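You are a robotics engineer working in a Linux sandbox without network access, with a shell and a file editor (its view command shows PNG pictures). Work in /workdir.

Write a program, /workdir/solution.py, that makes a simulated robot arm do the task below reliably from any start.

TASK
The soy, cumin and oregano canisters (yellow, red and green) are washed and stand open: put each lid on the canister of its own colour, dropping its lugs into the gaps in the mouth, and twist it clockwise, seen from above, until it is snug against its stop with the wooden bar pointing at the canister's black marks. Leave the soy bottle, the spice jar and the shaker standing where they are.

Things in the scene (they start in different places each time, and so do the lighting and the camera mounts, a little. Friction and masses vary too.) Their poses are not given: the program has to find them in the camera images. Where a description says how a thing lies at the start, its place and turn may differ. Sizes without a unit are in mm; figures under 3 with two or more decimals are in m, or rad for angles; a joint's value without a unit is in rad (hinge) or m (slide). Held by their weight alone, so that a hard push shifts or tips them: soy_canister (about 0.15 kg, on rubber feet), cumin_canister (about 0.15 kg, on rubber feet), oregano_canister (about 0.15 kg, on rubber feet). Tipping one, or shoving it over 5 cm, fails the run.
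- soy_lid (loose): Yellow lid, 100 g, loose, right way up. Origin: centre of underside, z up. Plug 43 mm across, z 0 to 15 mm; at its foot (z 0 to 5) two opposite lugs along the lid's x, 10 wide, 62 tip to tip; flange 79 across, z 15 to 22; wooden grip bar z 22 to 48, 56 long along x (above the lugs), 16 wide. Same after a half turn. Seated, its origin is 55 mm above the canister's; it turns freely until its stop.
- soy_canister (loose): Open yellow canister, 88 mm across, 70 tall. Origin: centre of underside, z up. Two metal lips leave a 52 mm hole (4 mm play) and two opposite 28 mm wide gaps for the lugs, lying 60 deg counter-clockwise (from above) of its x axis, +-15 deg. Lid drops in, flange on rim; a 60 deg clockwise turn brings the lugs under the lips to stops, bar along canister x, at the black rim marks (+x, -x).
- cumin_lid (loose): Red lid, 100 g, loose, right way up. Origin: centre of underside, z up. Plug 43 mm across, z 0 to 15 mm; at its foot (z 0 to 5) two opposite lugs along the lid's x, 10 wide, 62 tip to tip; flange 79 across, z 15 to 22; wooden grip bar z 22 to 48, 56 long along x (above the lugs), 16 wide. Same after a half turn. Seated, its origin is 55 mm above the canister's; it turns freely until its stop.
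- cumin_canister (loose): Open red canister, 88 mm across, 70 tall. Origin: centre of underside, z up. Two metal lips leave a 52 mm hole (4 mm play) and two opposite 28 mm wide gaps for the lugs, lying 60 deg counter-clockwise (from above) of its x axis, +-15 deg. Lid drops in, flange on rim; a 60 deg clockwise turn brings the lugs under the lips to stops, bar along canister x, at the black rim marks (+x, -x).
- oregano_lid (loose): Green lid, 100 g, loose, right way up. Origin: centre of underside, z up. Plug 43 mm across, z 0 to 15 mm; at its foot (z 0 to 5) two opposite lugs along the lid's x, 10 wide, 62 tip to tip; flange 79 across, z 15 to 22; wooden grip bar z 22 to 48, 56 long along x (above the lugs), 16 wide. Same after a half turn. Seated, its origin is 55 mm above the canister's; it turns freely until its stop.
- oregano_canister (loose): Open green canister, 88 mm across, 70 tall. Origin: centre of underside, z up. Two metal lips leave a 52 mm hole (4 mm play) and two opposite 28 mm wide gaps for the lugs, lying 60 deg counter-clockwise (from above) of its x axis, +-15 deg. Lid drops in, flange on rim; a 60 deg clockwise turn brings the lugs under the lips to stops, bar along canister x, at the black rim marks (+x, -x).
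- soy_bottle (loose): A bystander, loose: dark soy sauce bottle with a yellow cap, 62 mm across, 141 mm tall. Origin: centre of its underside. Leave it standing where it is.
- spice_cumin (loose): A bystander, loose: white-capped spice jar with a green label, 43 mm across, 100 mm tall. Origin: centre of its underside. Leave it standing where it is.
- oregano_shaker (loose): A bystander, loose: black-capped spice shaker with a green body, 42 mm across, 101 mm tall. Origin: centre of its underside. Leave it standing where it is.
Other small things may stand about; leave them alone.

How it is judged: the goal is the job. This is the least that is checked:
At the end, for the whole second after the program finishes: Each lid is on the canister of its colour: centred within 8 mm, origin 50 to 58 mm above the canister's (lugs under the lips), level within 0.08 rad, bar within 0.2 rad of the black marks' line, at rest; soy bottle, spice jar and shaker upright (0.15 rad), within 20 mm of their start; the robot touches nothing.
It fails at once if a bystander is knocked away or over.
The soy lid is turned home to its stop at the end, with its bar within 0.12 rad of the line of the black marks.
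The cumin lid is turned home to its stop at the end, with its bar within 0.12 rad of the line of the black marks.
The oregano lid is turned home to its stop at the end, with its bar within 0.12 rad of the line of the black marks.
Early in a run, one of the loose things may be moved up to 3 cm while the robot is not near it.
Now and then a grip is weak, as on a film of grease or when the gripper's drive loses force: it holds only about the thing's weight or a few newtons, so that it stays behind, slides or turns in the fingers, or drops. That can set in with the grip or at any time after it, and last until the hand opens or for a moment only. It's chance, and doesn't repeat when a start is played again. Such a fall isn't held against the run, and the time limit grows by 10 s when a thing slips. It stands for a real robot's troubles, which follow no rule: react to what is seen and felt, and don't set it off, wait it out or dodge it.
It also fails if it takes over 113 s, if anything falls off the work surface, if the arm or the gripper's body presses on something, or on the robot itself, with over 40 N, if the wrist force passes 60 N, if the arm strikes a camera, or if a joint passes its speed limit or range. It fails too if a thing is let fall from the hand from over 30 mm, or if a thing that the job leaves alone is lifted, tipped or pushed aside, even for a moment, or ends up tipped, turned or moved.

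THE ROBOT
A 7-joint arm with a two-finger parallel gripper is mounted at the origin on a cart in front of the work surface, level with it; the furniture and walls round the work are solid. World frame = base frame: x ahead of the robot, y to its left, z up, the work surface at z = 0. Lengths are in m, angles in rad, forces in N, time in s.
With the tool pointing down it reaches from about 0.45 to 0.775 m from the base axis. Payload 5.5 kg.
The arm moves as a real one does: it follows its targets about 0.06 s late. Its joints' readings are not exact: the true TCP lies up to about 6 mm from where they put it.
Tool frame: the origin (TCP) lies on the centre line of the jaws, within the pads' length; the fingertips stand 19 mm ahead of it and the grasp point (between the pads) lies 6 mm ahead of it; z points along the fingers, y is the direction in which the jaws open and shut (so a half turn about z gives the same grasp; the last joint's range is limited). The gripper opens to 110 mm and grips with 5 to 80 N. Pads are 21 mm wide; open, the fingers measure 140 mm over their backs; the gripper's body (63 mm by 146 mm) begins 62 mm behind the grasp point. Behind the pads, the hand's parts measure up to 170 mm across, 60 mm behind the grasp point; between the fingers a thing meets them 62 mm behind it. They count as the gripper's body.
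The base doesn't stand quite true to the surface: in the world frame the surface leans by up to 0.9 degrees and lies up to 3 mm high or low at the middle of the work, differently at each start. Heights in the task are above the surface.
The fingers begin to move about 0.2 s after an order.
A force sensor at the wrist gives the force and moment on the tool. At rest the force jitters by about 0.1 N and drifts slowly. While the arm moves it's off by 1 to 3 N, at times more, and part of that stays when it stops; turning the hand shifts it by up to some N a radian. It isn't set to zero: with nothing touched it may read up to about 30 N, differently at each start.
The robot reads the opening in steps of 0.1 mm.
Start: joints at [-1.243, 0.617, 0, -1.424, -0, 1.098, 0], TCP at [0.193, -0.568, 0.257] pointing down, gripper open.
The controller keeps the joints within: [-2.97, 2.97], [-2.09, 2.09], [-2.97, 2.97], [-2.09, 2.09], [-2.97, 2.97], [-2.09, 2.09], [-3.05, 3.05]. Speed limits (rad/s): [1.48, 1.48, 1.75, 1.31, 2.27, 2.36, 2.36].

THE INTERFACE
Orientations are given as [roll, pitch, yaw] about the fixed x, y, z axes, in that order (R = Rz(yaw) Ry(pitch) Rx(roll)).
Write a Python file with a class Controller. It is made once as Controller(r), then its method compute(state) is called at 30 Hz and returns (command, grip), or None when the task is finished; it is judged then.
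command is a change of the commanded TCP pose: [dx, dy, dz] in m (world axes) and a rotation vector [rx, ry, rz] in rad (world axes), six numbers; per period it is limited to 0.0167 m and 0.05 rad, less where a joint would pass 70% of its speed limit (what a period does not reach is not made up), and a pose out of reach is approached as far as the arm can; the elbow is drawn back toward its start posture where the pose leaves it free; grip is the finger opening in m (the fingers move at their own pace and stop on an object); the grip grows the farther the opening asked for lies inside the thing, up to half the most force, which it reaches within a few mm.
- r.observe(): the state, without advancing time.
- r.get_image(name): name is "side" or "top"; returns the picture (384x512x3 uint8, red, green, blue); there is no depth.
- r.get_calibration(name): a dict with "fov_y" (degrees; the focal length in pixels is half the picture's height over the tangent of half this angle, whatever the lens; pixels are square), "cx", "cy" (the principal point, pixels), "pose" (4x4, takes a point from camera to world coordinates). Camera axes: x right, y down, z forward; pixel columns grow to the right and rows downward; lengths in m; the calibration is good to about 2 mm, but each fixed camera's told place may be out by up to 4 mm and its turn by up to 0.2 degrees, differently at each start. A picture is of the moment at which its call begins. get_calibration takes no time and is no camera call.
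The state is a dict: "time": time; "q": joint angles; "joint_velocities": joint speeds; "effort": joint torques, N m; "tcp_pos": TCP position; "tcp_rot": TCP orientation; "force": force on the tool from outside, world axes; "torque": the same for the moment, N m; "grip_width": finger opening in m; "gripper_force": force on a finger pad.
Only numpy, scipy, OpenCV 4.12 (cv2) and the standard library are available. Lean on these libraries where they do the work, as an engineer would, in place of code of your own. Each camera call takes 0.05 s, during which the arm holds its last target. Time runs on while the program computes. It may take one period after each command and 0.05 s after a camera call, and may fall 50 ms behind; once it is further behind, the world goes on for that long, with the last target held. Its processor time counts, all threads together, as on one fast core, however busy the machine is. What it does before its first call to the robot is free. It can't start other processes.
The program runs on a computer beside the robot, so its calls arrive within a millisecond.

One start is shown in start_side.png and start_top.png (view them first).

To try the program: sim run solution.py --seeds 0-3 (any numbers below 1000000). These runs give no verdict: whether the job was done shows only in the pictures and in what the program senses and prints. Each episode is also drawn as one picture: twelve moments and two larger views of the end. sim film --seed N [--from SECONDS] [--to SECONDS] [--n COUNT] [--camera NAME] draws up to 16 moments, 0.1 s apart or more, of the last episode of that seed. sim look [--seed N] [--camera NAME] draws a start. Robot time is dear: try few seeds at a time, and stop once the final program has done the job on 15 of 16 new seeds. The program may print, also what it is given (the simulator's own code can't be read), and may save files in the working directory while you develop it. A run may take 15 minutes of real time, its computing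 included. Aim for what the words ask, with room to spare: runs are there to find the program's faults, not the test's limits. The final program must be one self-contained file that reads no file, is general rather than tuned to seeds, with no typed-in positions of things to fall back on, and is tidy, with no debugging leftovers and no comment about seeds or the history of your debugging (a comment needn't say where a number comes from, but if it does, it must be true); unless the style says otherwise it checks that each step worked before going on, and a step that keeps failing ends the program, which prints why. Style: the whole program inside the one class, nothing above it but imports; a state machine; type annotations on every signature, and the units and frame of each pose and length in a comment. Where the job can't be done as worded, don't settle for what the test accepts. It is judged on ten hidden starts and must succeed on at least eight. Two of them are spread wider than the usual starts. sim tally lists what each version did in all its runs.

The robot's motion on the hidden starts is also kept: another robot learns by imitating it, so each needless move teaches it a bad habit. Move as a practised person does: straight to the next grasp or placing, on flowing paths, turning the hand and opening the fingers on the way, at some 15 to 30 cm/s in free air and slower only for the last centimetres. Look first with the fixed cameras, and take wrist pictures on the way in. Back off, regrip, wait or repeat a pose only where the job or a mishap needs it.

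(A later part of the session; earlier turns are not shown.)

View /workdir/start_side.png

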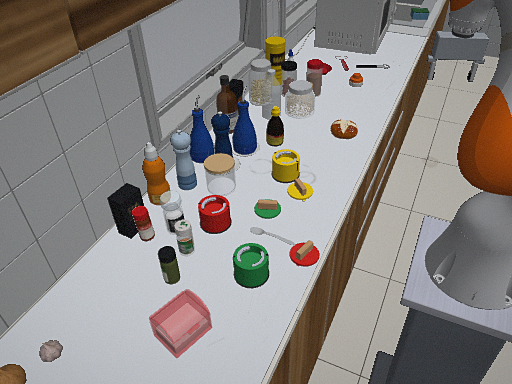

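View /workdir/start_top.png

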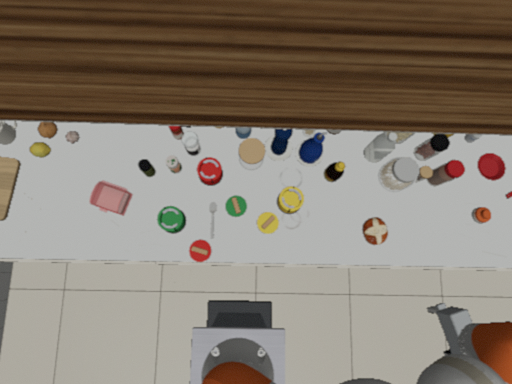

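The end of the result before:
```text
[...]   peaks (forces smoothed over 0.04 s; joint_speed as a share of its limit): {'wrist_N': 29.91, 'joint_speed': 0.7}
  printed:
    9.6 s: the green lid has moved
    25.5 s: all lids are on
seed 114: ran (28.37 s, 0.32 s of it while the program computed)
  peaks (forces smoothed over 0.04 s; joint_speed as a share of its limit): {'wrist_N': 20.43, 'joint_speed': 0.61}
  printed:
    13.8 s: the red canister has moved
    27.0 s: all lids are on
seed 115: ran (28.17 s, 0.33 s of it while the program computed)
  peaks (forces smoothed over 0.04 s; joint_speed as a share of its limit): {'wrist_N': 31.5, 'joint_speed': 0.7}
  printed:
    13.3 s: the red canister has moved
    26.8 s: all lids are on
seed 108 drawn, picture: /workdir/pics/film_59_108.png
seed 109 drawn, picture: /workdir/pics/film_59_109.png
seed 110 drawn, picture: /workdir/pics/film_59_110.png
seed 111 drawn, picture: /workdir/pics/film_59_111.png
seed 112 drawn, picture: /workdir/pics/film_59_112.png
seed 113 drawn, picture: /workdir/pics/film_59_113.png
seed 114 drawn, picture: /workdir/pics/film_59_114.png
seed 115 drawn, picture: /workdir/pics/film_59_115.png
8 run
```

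```bash
cd /workdir && python3 -c "
import cv2,numpy as np,glob
for name,seeds in (('a',range(104,108)),('b',range(108,112)),('c',range(112,116))):
    rows=[]
    for s in seeds:
        f=sorted(glob.glob(f'pics/film_*_{s}.png'))[-1]
        im=cv2.imread(f)
        top=im[675:,:600]; side=im[675:,600:]
        t0=im[:225,:300]
        rows.append(np.hstack([cv2.resize(t0[20:220,40:240],None,fx=2,fy=2,interpolation=cv2.INTER_CUBIC),side[40:440,80:480],cv2.resize(top[120:320,100:500],None,fx=2,fy=2,interpolation=cv2.INTER_CUBIC)]))
    cv2.imwrite(f'ends_{name}.png',np.vstack(rows))
"; sim tally
```

View /workdir/ends_a.png

View /workdir/ends_b.png

View /workdir/ends_c.png

```text
versions 1-2: 16 runs
version 3, dev.py: 1 runs, on seeds 0; peak wrist force 44 N, highest fall 0 mm, largest shift of a thing to be left alone 0 mm
version 4, dev.py: 4 runs, on seeds 0-3; peak wrist force 44 N, highest fall 1 mm, largest shift of a thing to be left alone 156 mm
version 5, dev.py: 4 runs, on seeds 0-3; peak wrist force 30 N, highest fall 0 mm, largest shift of a thing to be left alone 0 mm
version 6, dev.py: 4 runs, on seeds 4-7; peak wrist force 35 N, highest fall 0 mm, largest shift of a thing to be left alone 0 mm
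version 7, devi8.py: 1 runs, on seeds 8; peak wrist force 23 N, highest fall 83 mm, largest shift of a thing to be left alone 0 mm
version 8, devi9.py: 1 runs, on seeds 9; peak wrist force 39 N, highest fall 10 mm, largest shift of a thing to be left alone 0 mm
version 9, devi11.py: 1 runs, on seeds 11; peak wrist force 5 N, highest fall 70 mm, largest shift of a thing to be left alone 0 mm
version 10, devi10.py: 1 runs, on seeds 10; peak wrist force 31 N, highest fall 67 mm, largest shift of a thing to be left alone 0 mm
version 11, dev.py: 8 runs, on seeds 12-19; peak wrist force 29 N, highest fall 0 mm, largest shift of a thing to be left alone 0 mm
version 12, devi20.py: 1 runs, on seeds 20; peak wrist force 63 N, highest fall 12 mm, largest shift of a thing to be left alone 0 mm
version 13, devi20.py: 1 runs, on seeds 20; peak wrist force 27 N, highest fall 35 mm, largest shift of a thing to be left alone 0 mm
version 14, solution.py as it stands: 16 runs, on seeds 100-115; peak wrist force 32 N, highest fall 0 mm, largest shift of a thing to be left alone 0 mm
```

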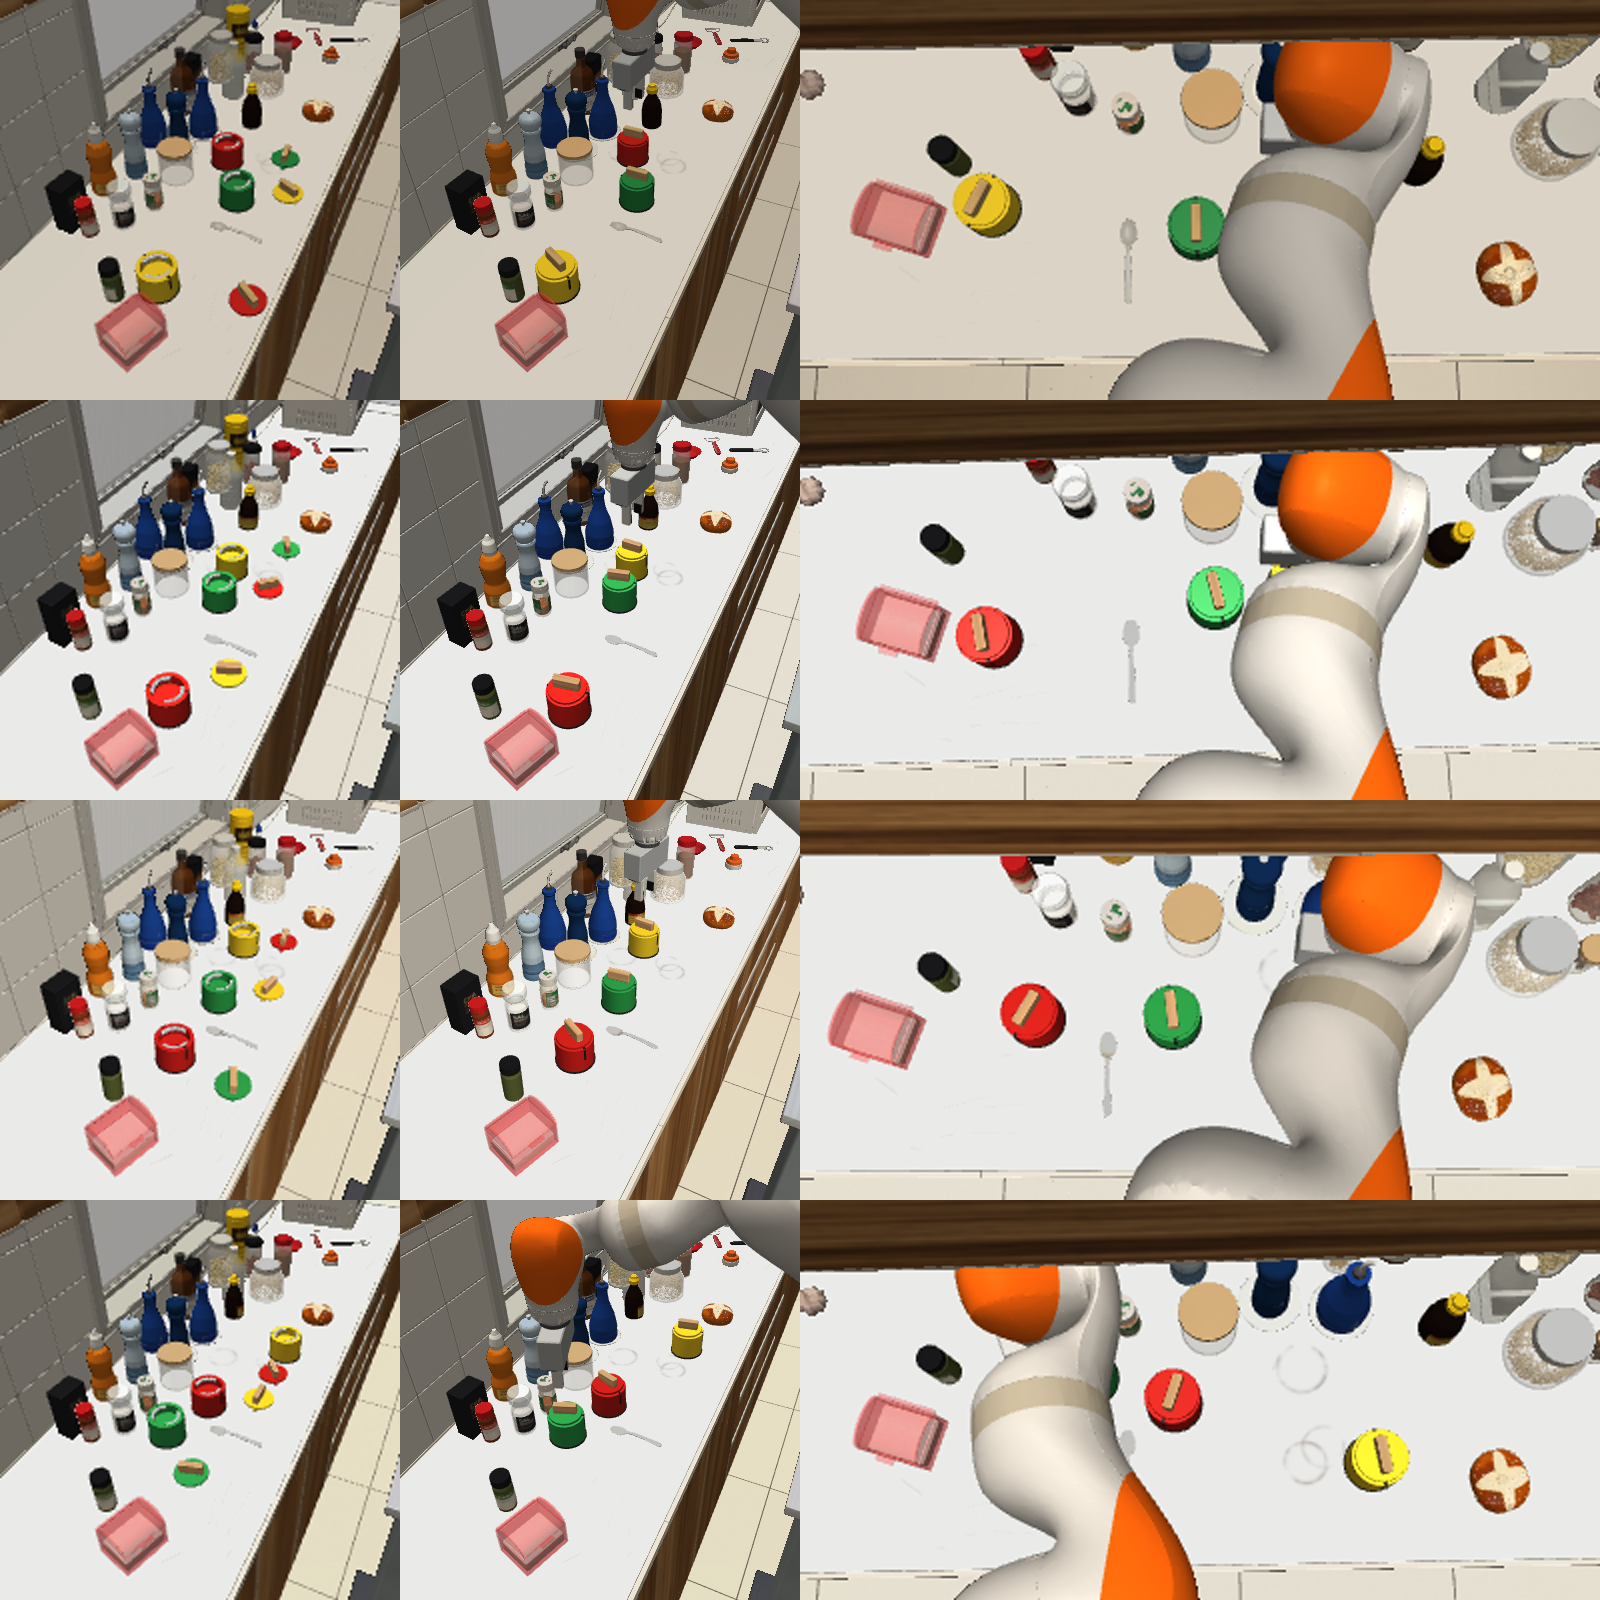

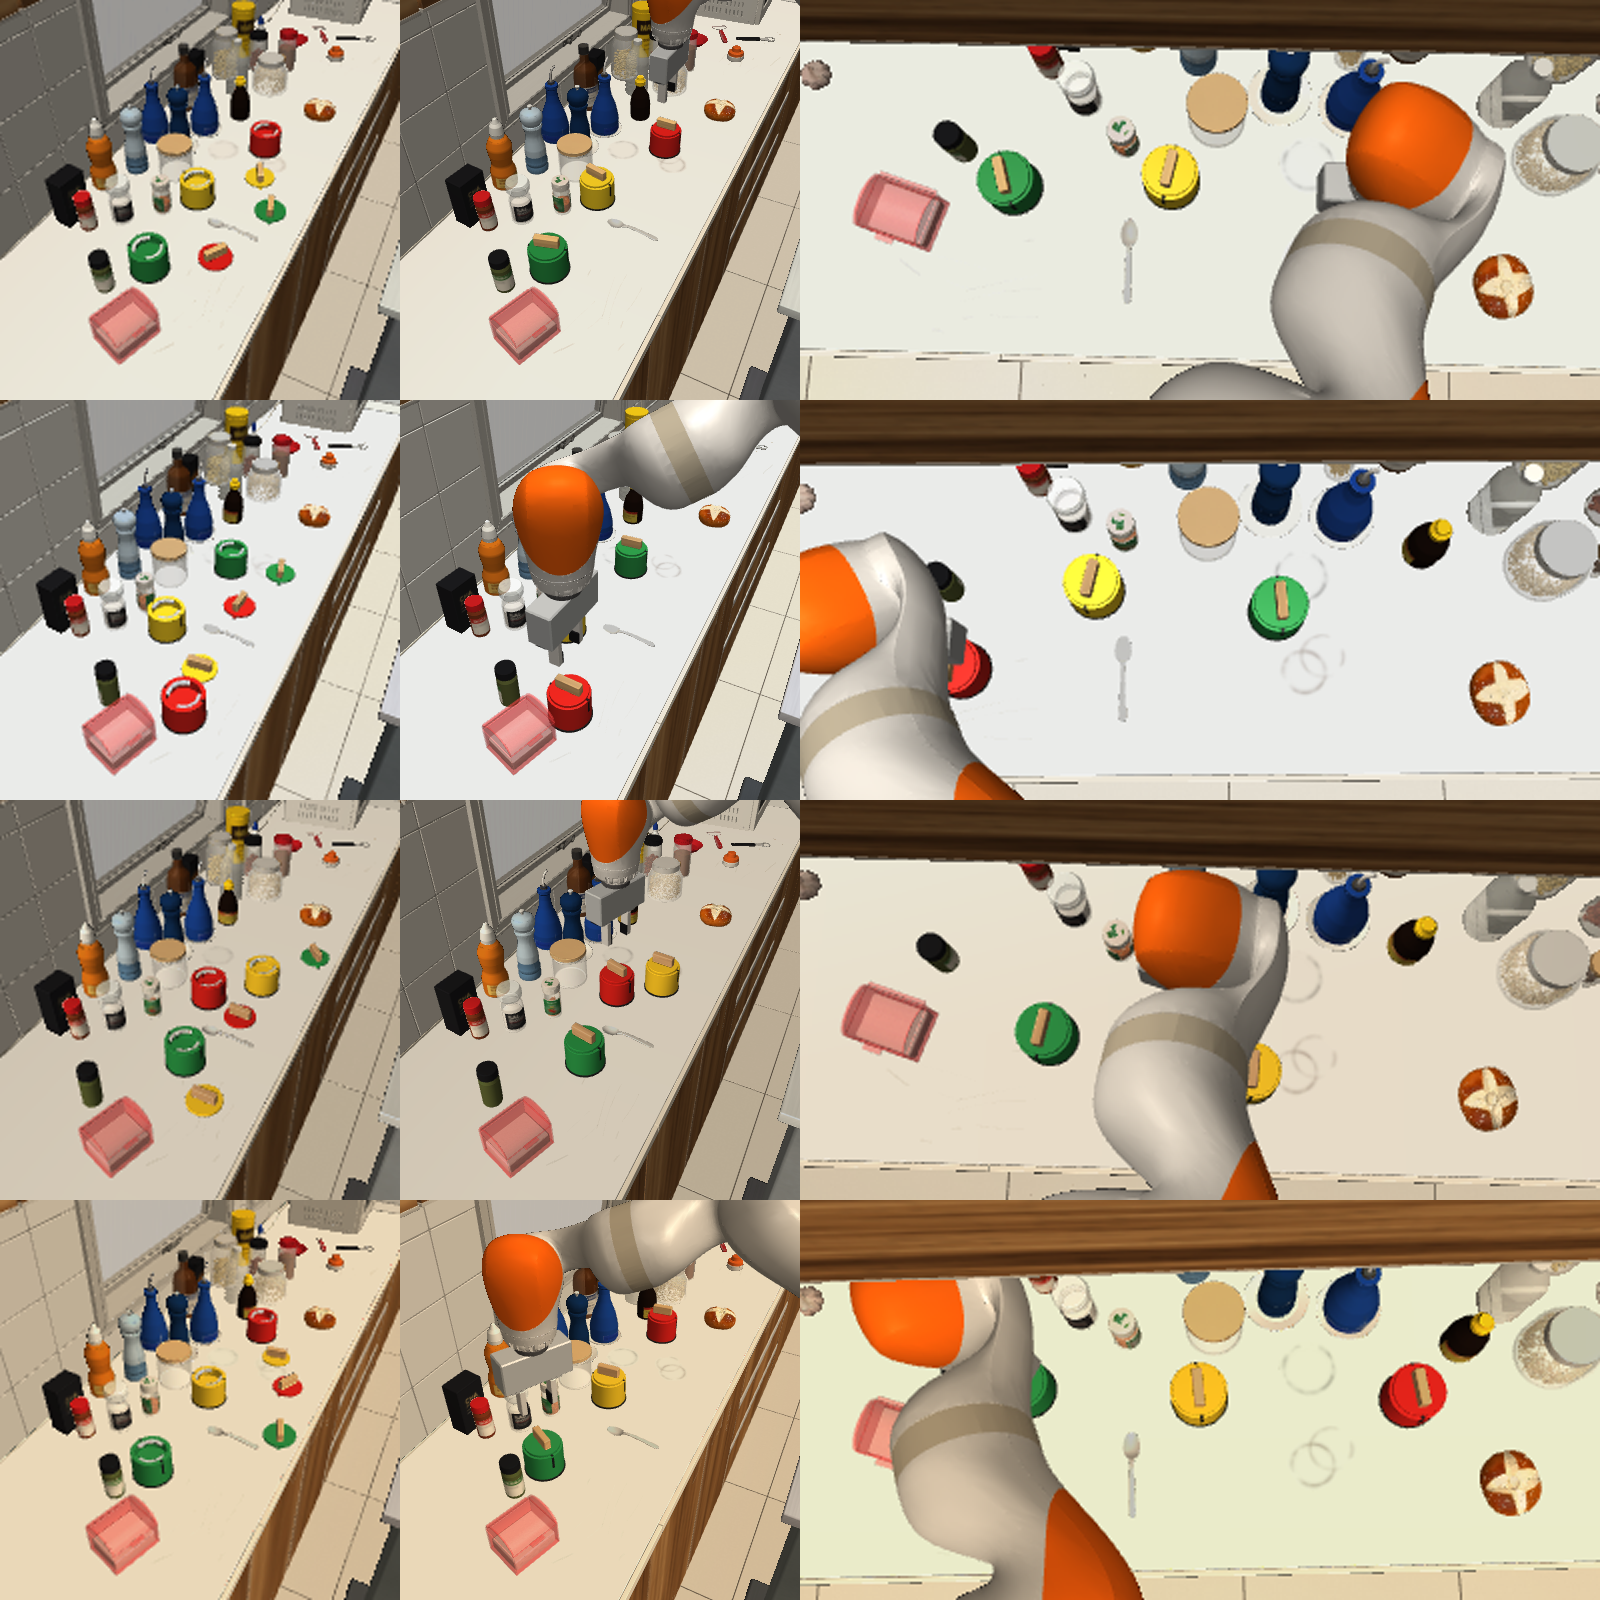

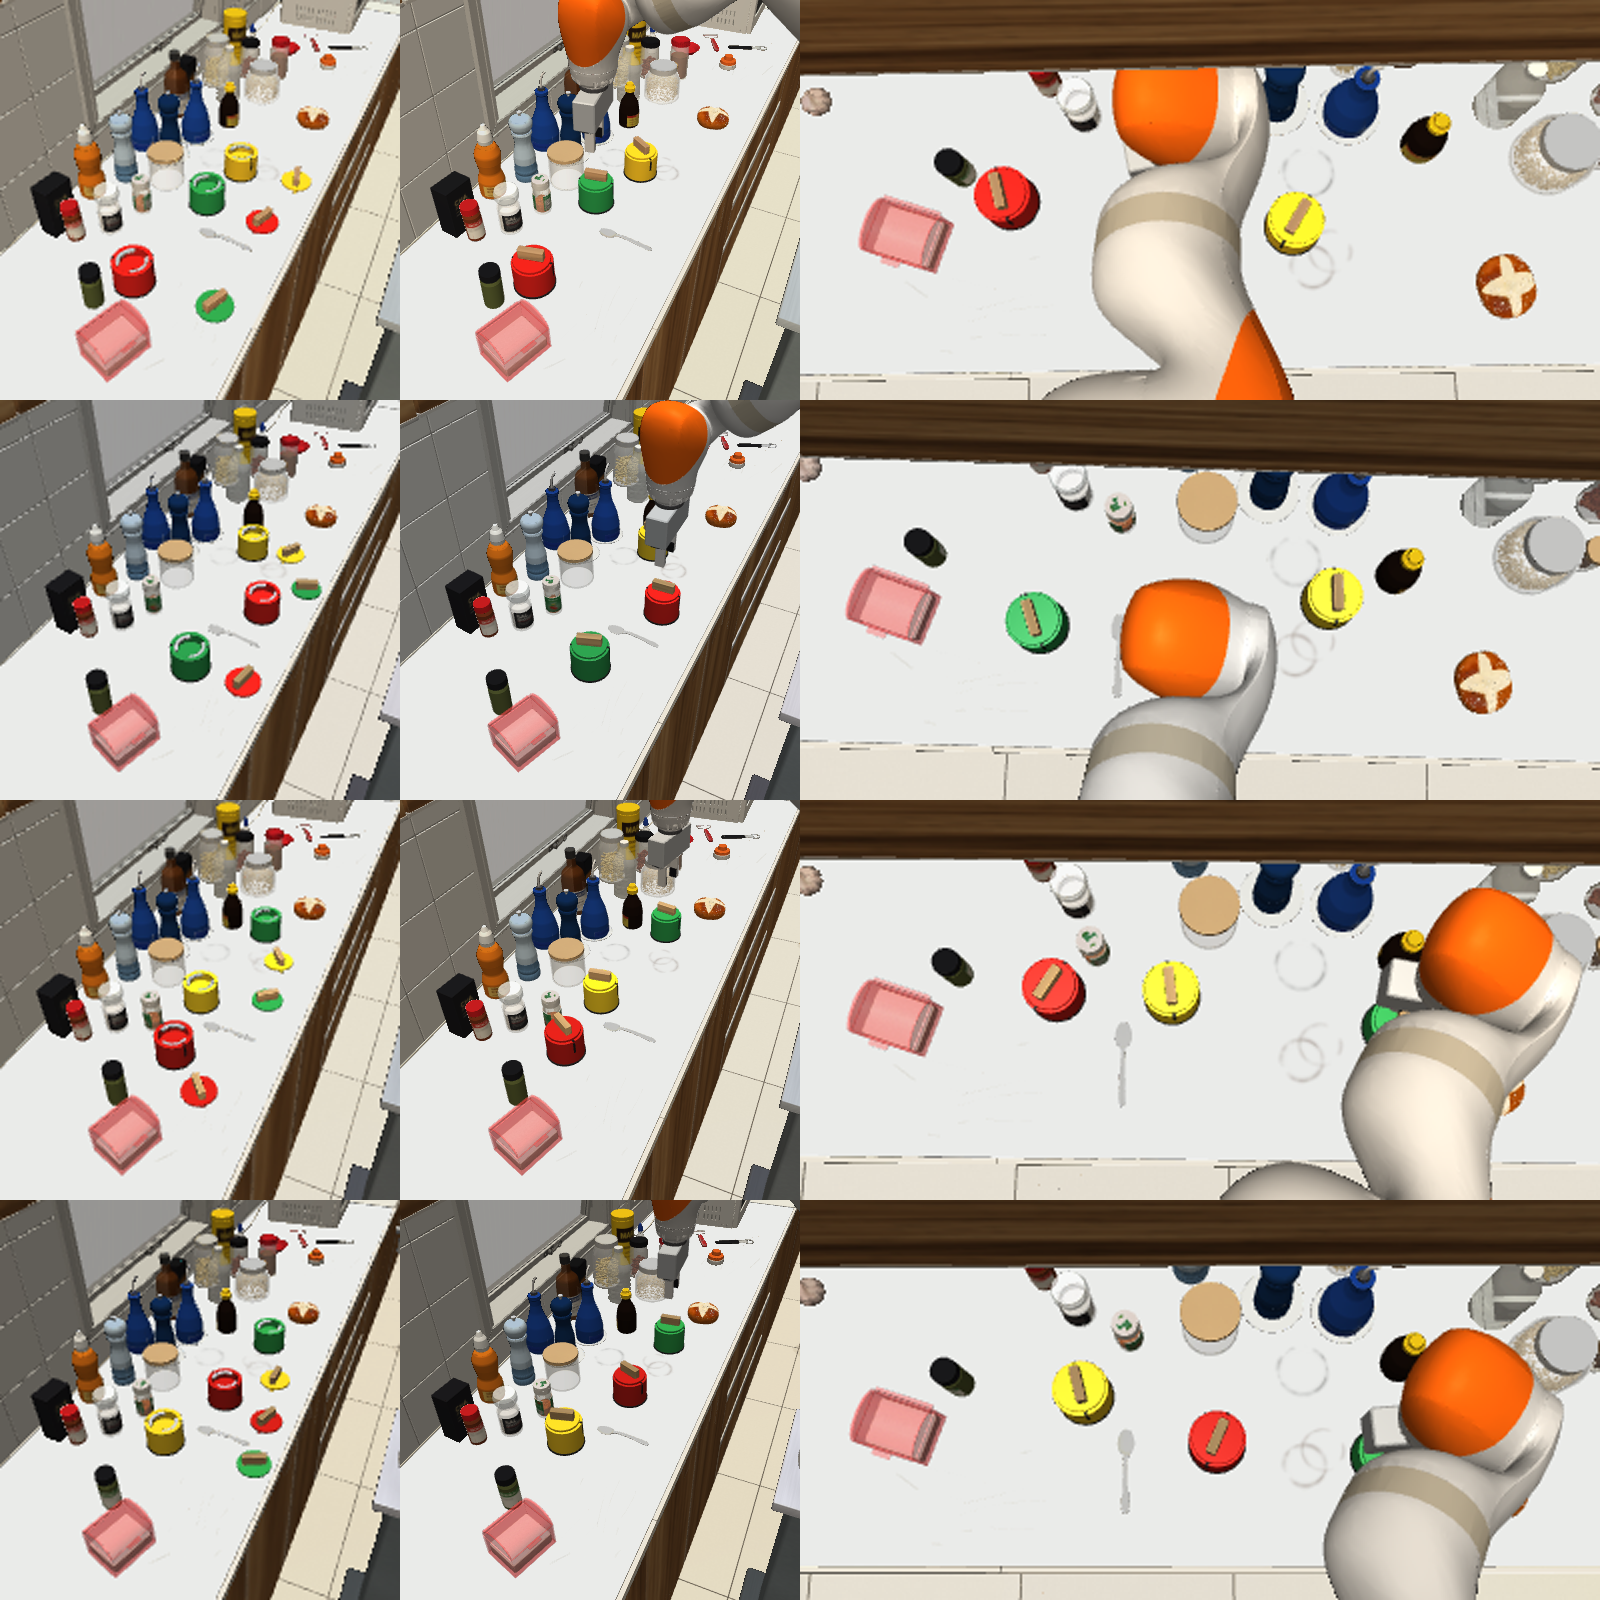

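```bash
cd /workdir && ls -tr pics | head -40; grep -n "seed\|debug\|TODO\|open(" solution.py; head -20 solution.py
```

```text
look_1.png
film_17_0.png
film_21_0.png
film_21_1.png
film_21_2.png
film_21_3.png
film_25_0.png
film_25_1.png
film_25_2.png
film_25_3.png
film_29_4.png
film_29_5.png
film_29_6.png
film_29_7.png
film_30_8.png
film_31_9.png
part_0_8.png
film_33_11.png
film_32_10.png
film_41_12.png
film_41_13.png
film_41_14.png
film_41_15.png
film_41_16.png
film_41_17.png
film_41_18.png
film_41_19.png
film_42_20.png
film_43_20.png
film_51_100.png
film_51_101.png
film_51_102.png
film_51_103.png
film_51_104.png
film_51_105.png
film_51_106.png
film_51_107.png
film_59_108.png
film_59_109.png
film_59_110.png
from collections import deque
from dataclasses import dataclass
from itertools import permutations
from typing import Any, Callable, Optional

import cv2
import numpy as np
from scipy import ndimage
from scipy.spatial.transform import Rotation


class Controller:
    """Closes three bayonet canisters, each with the lid of its own colour.

    States per lid: approach, descend, close, carry, insert, twist, release; inspect ends the job.
    A mishap leads to set_down or glance, then if need be to resurvey with the arm aside, and back to approach.

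    Parts are located by fitting rendered models to the pictures. A Kalman filter joins the fits and the
    felt heights into one estimate of the parts, the surface and the cameras' errors. Lid and canister are
    measured in the same side picture just before they meet, so errors of arm and camera cancel.
```

View /workdir/pics/film_21_2.png

View /workdir/pics/film_21_3.png

View /workdir/pics/film_21_0.png

View /workdir/pics/film_21_1.png

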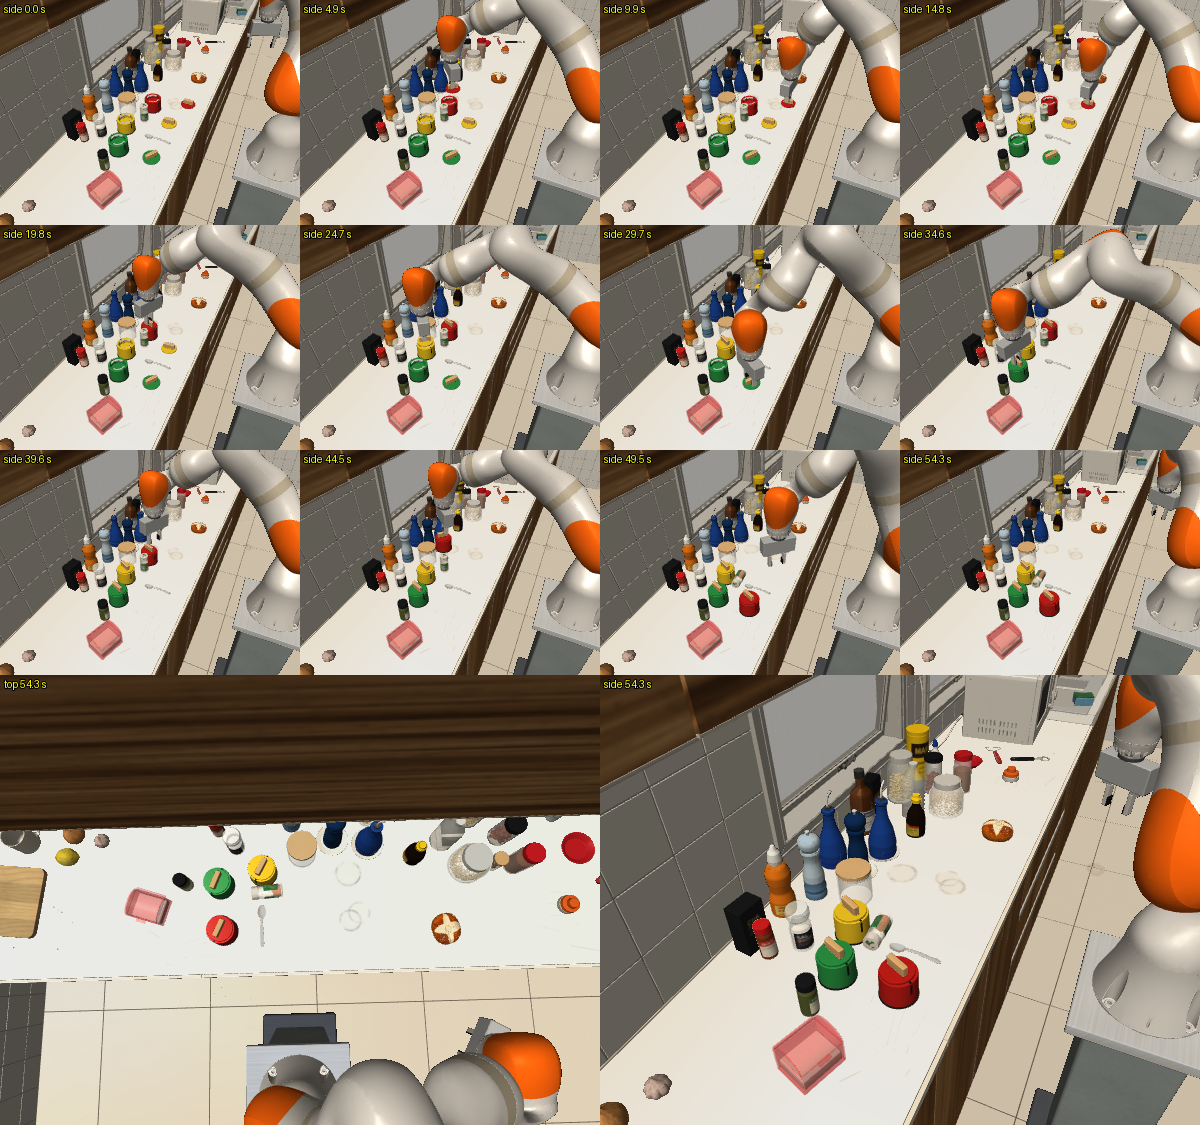

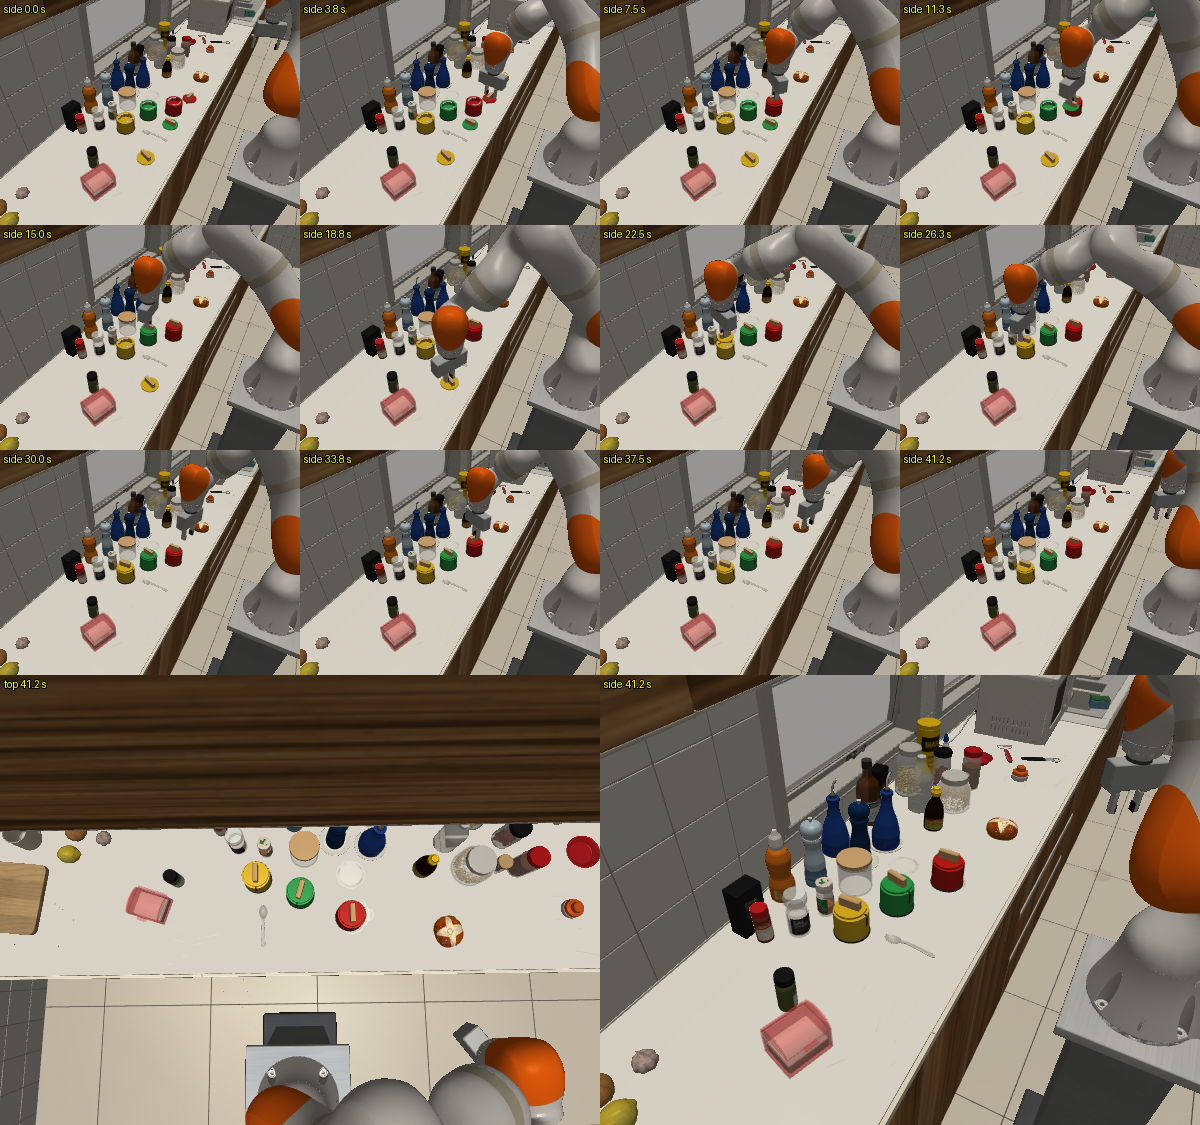

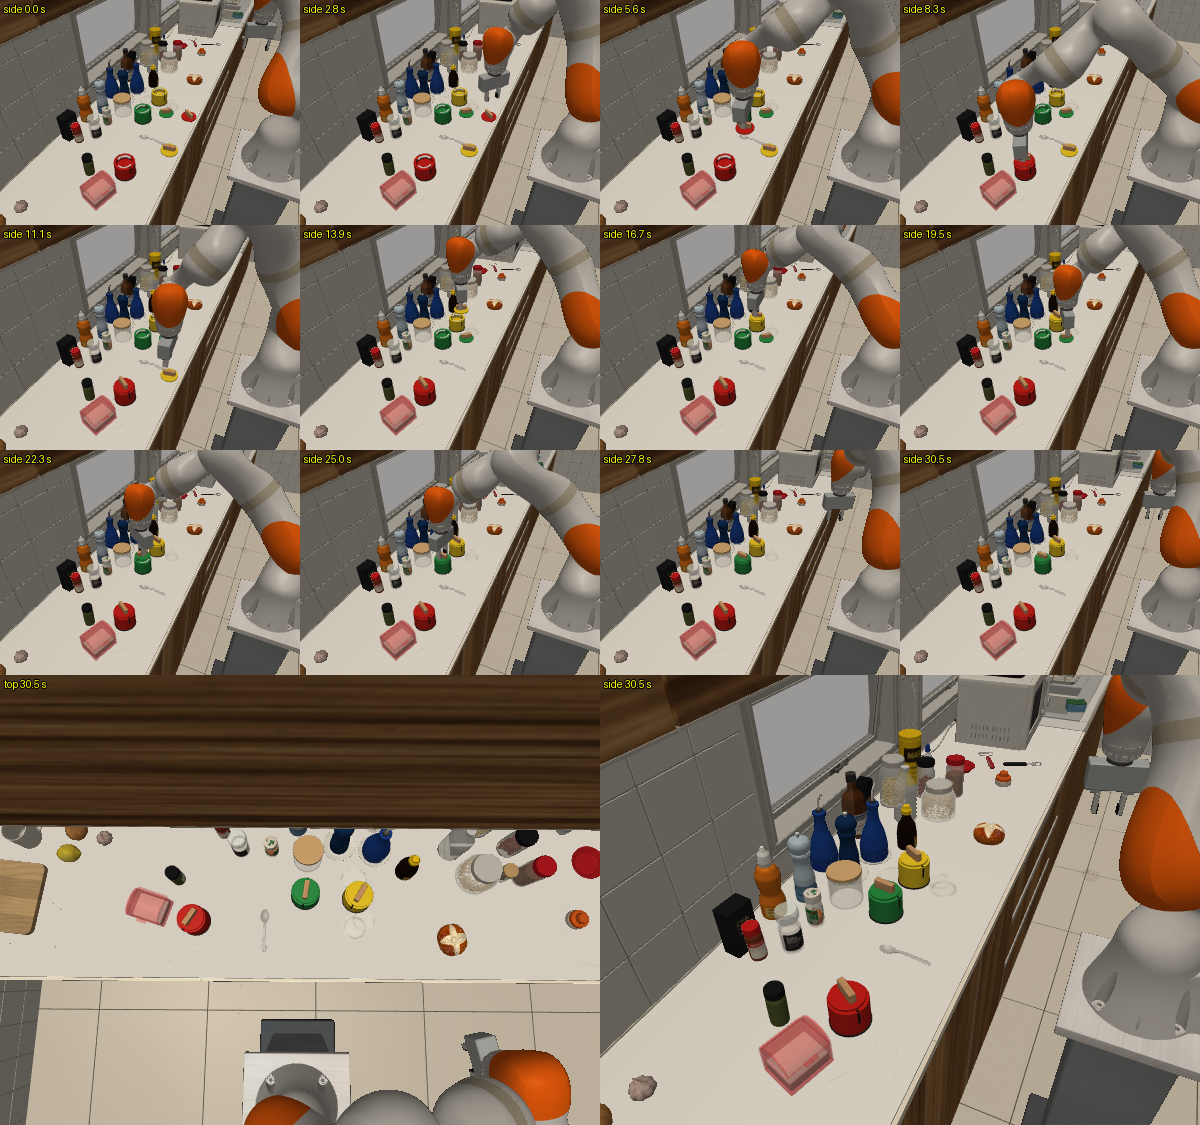

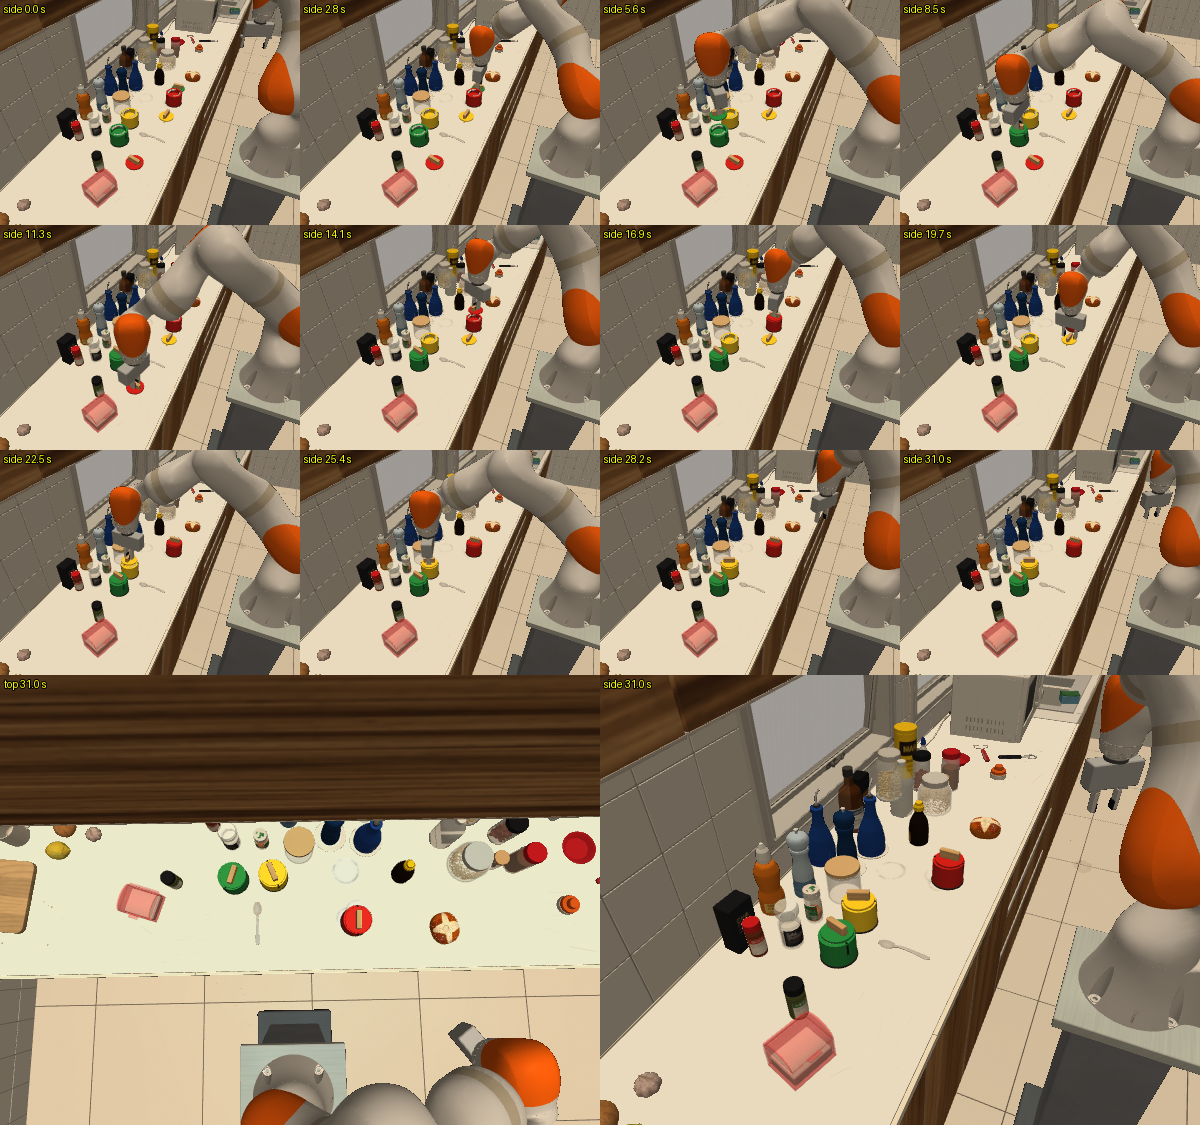

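```bash
cd /workdir && grep -n "perch\|locked\|seated\|on_canister" solution.py | head -40; sed -n '/def _*resurvey/,/^    def /p;/def _*inspect/,/^    def /p;/def _*close(/,/^    def /p' solution.py
```

```text
31:    SEAT = 0.055                    # m, seated lid's origin above the canister's
68:        where: str = "unknown"      # or: table, hand, perched (on a canister), seated, twisted, home
217:            self.note(f"the hand is blocked above the {self.lid.colour} lid")
238:        seated = self.lid.where == "seated"
240:        if seated:
287:        seated = height < (self.SEAT + self.LIPS) / 2
288:        level = self.SEAT if seated else self.LIPS
292:        if seated:
430:                found.append((self.fit(top, self.lid, pos, None, self.unhidden(top, self.lid, pos)), "perched"))
439:        perched = self.x[self.lid.slot].copy()
443:            self.lid.where = "home" if self.is_home(self.lid.yaw, self.can.yaw) else "seated"
445:        if not self.is_seated(lid, can):
446:            self.x[self.lid.slot], self.can.shape = perched, "open"
449:        self.lid.where = "home" if self.is_home(lid.angle, self.can.yaw) else "seated"
462:            if self.is_seated(lid, can) and self.is_home(bar, self.find_marks(side, self.cans[colour], can)):
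474:    def is_seated(self, lid: Fit, can: np.ndarray) -> bool:
    def close(self) -> None:
        """Wait for a firm grip on the bar; meanwhile, check the lids already on."""
        if self.ticks == 6 and any(lid.where == "twisted" for lid in self.lids.values()):
            self.check_twisted(self.look("side"))
        width, firm = self.readings["grip_width"], self.readings["gripper_force"] > 15
        on_bar = abs(width - self.BAR_WIDTH) < 0.003
        if not (on_bar and firm):
            if self.ticks < 24:
                return
            if not on_bar:
                self.note(f"the fingers missed the {self.lid.colour} lid's bar ({1000 * width:.0f} mm apart)")
                return self.start_release("unknown")
        seated = self.lid.where == "seated"
        self.take_in_hand()
        if seated:
            self.start_twist()
        else:
            self.start_carry()

    def start_carry(self) -> None:
    def inspect(self) -> None:
        """With the hand clear, make sure that every lid is home."""
        if not self.arrived(0.002):
            return
        self.check_twisted(self.look("side"))
        if self.todo:
            return self.next_lid()
        for lid in self.lids.values():
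            if lid.where != "home":
                self.note(f"the {lid.colour} lid was felt to seat, but is hidden from the cameras")
        self.note("all lids are on")
        self.enter(None)

    # ------------------------------------------------------------------ recovery

    def dropped(self) -> bool:
    def resurvey(self) -> None:
        """Find the lid again, on the surface or on a canister."""
        if not self.arrived(0.002) or self.ticks < 10:
            return
        top, side = self.look("top"), self.look("side")
        self.tall = np.unique(np.vstack([self.tall, self.find_bottles(top)]), axis=0)
        self.can.shape = "open"
        if not self.find_lid(top):
            self.lid.tries += 1
            if self.lid.tries > self.MAX_TRIES:
                return self.give_up(f"cannot find the {self.lid.colour} lid right way up and within reach")
            return self.make_room()
        if self.lid.where == "table":
            self.refresh(top, self.can)
        elif self.apart(self.lid, self.can) < 0.012:
            self.check_seat(side)
        self.note(f"the {self.lid.colour} lid is found again: {self.lid.where}")
        if self.lid.where == "home":
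            self.todo.pop(0)
        self.surveyed = self.lid.where != "home"
        self.next_lid()

    def find_lid(self, top: View) -> bool:
```

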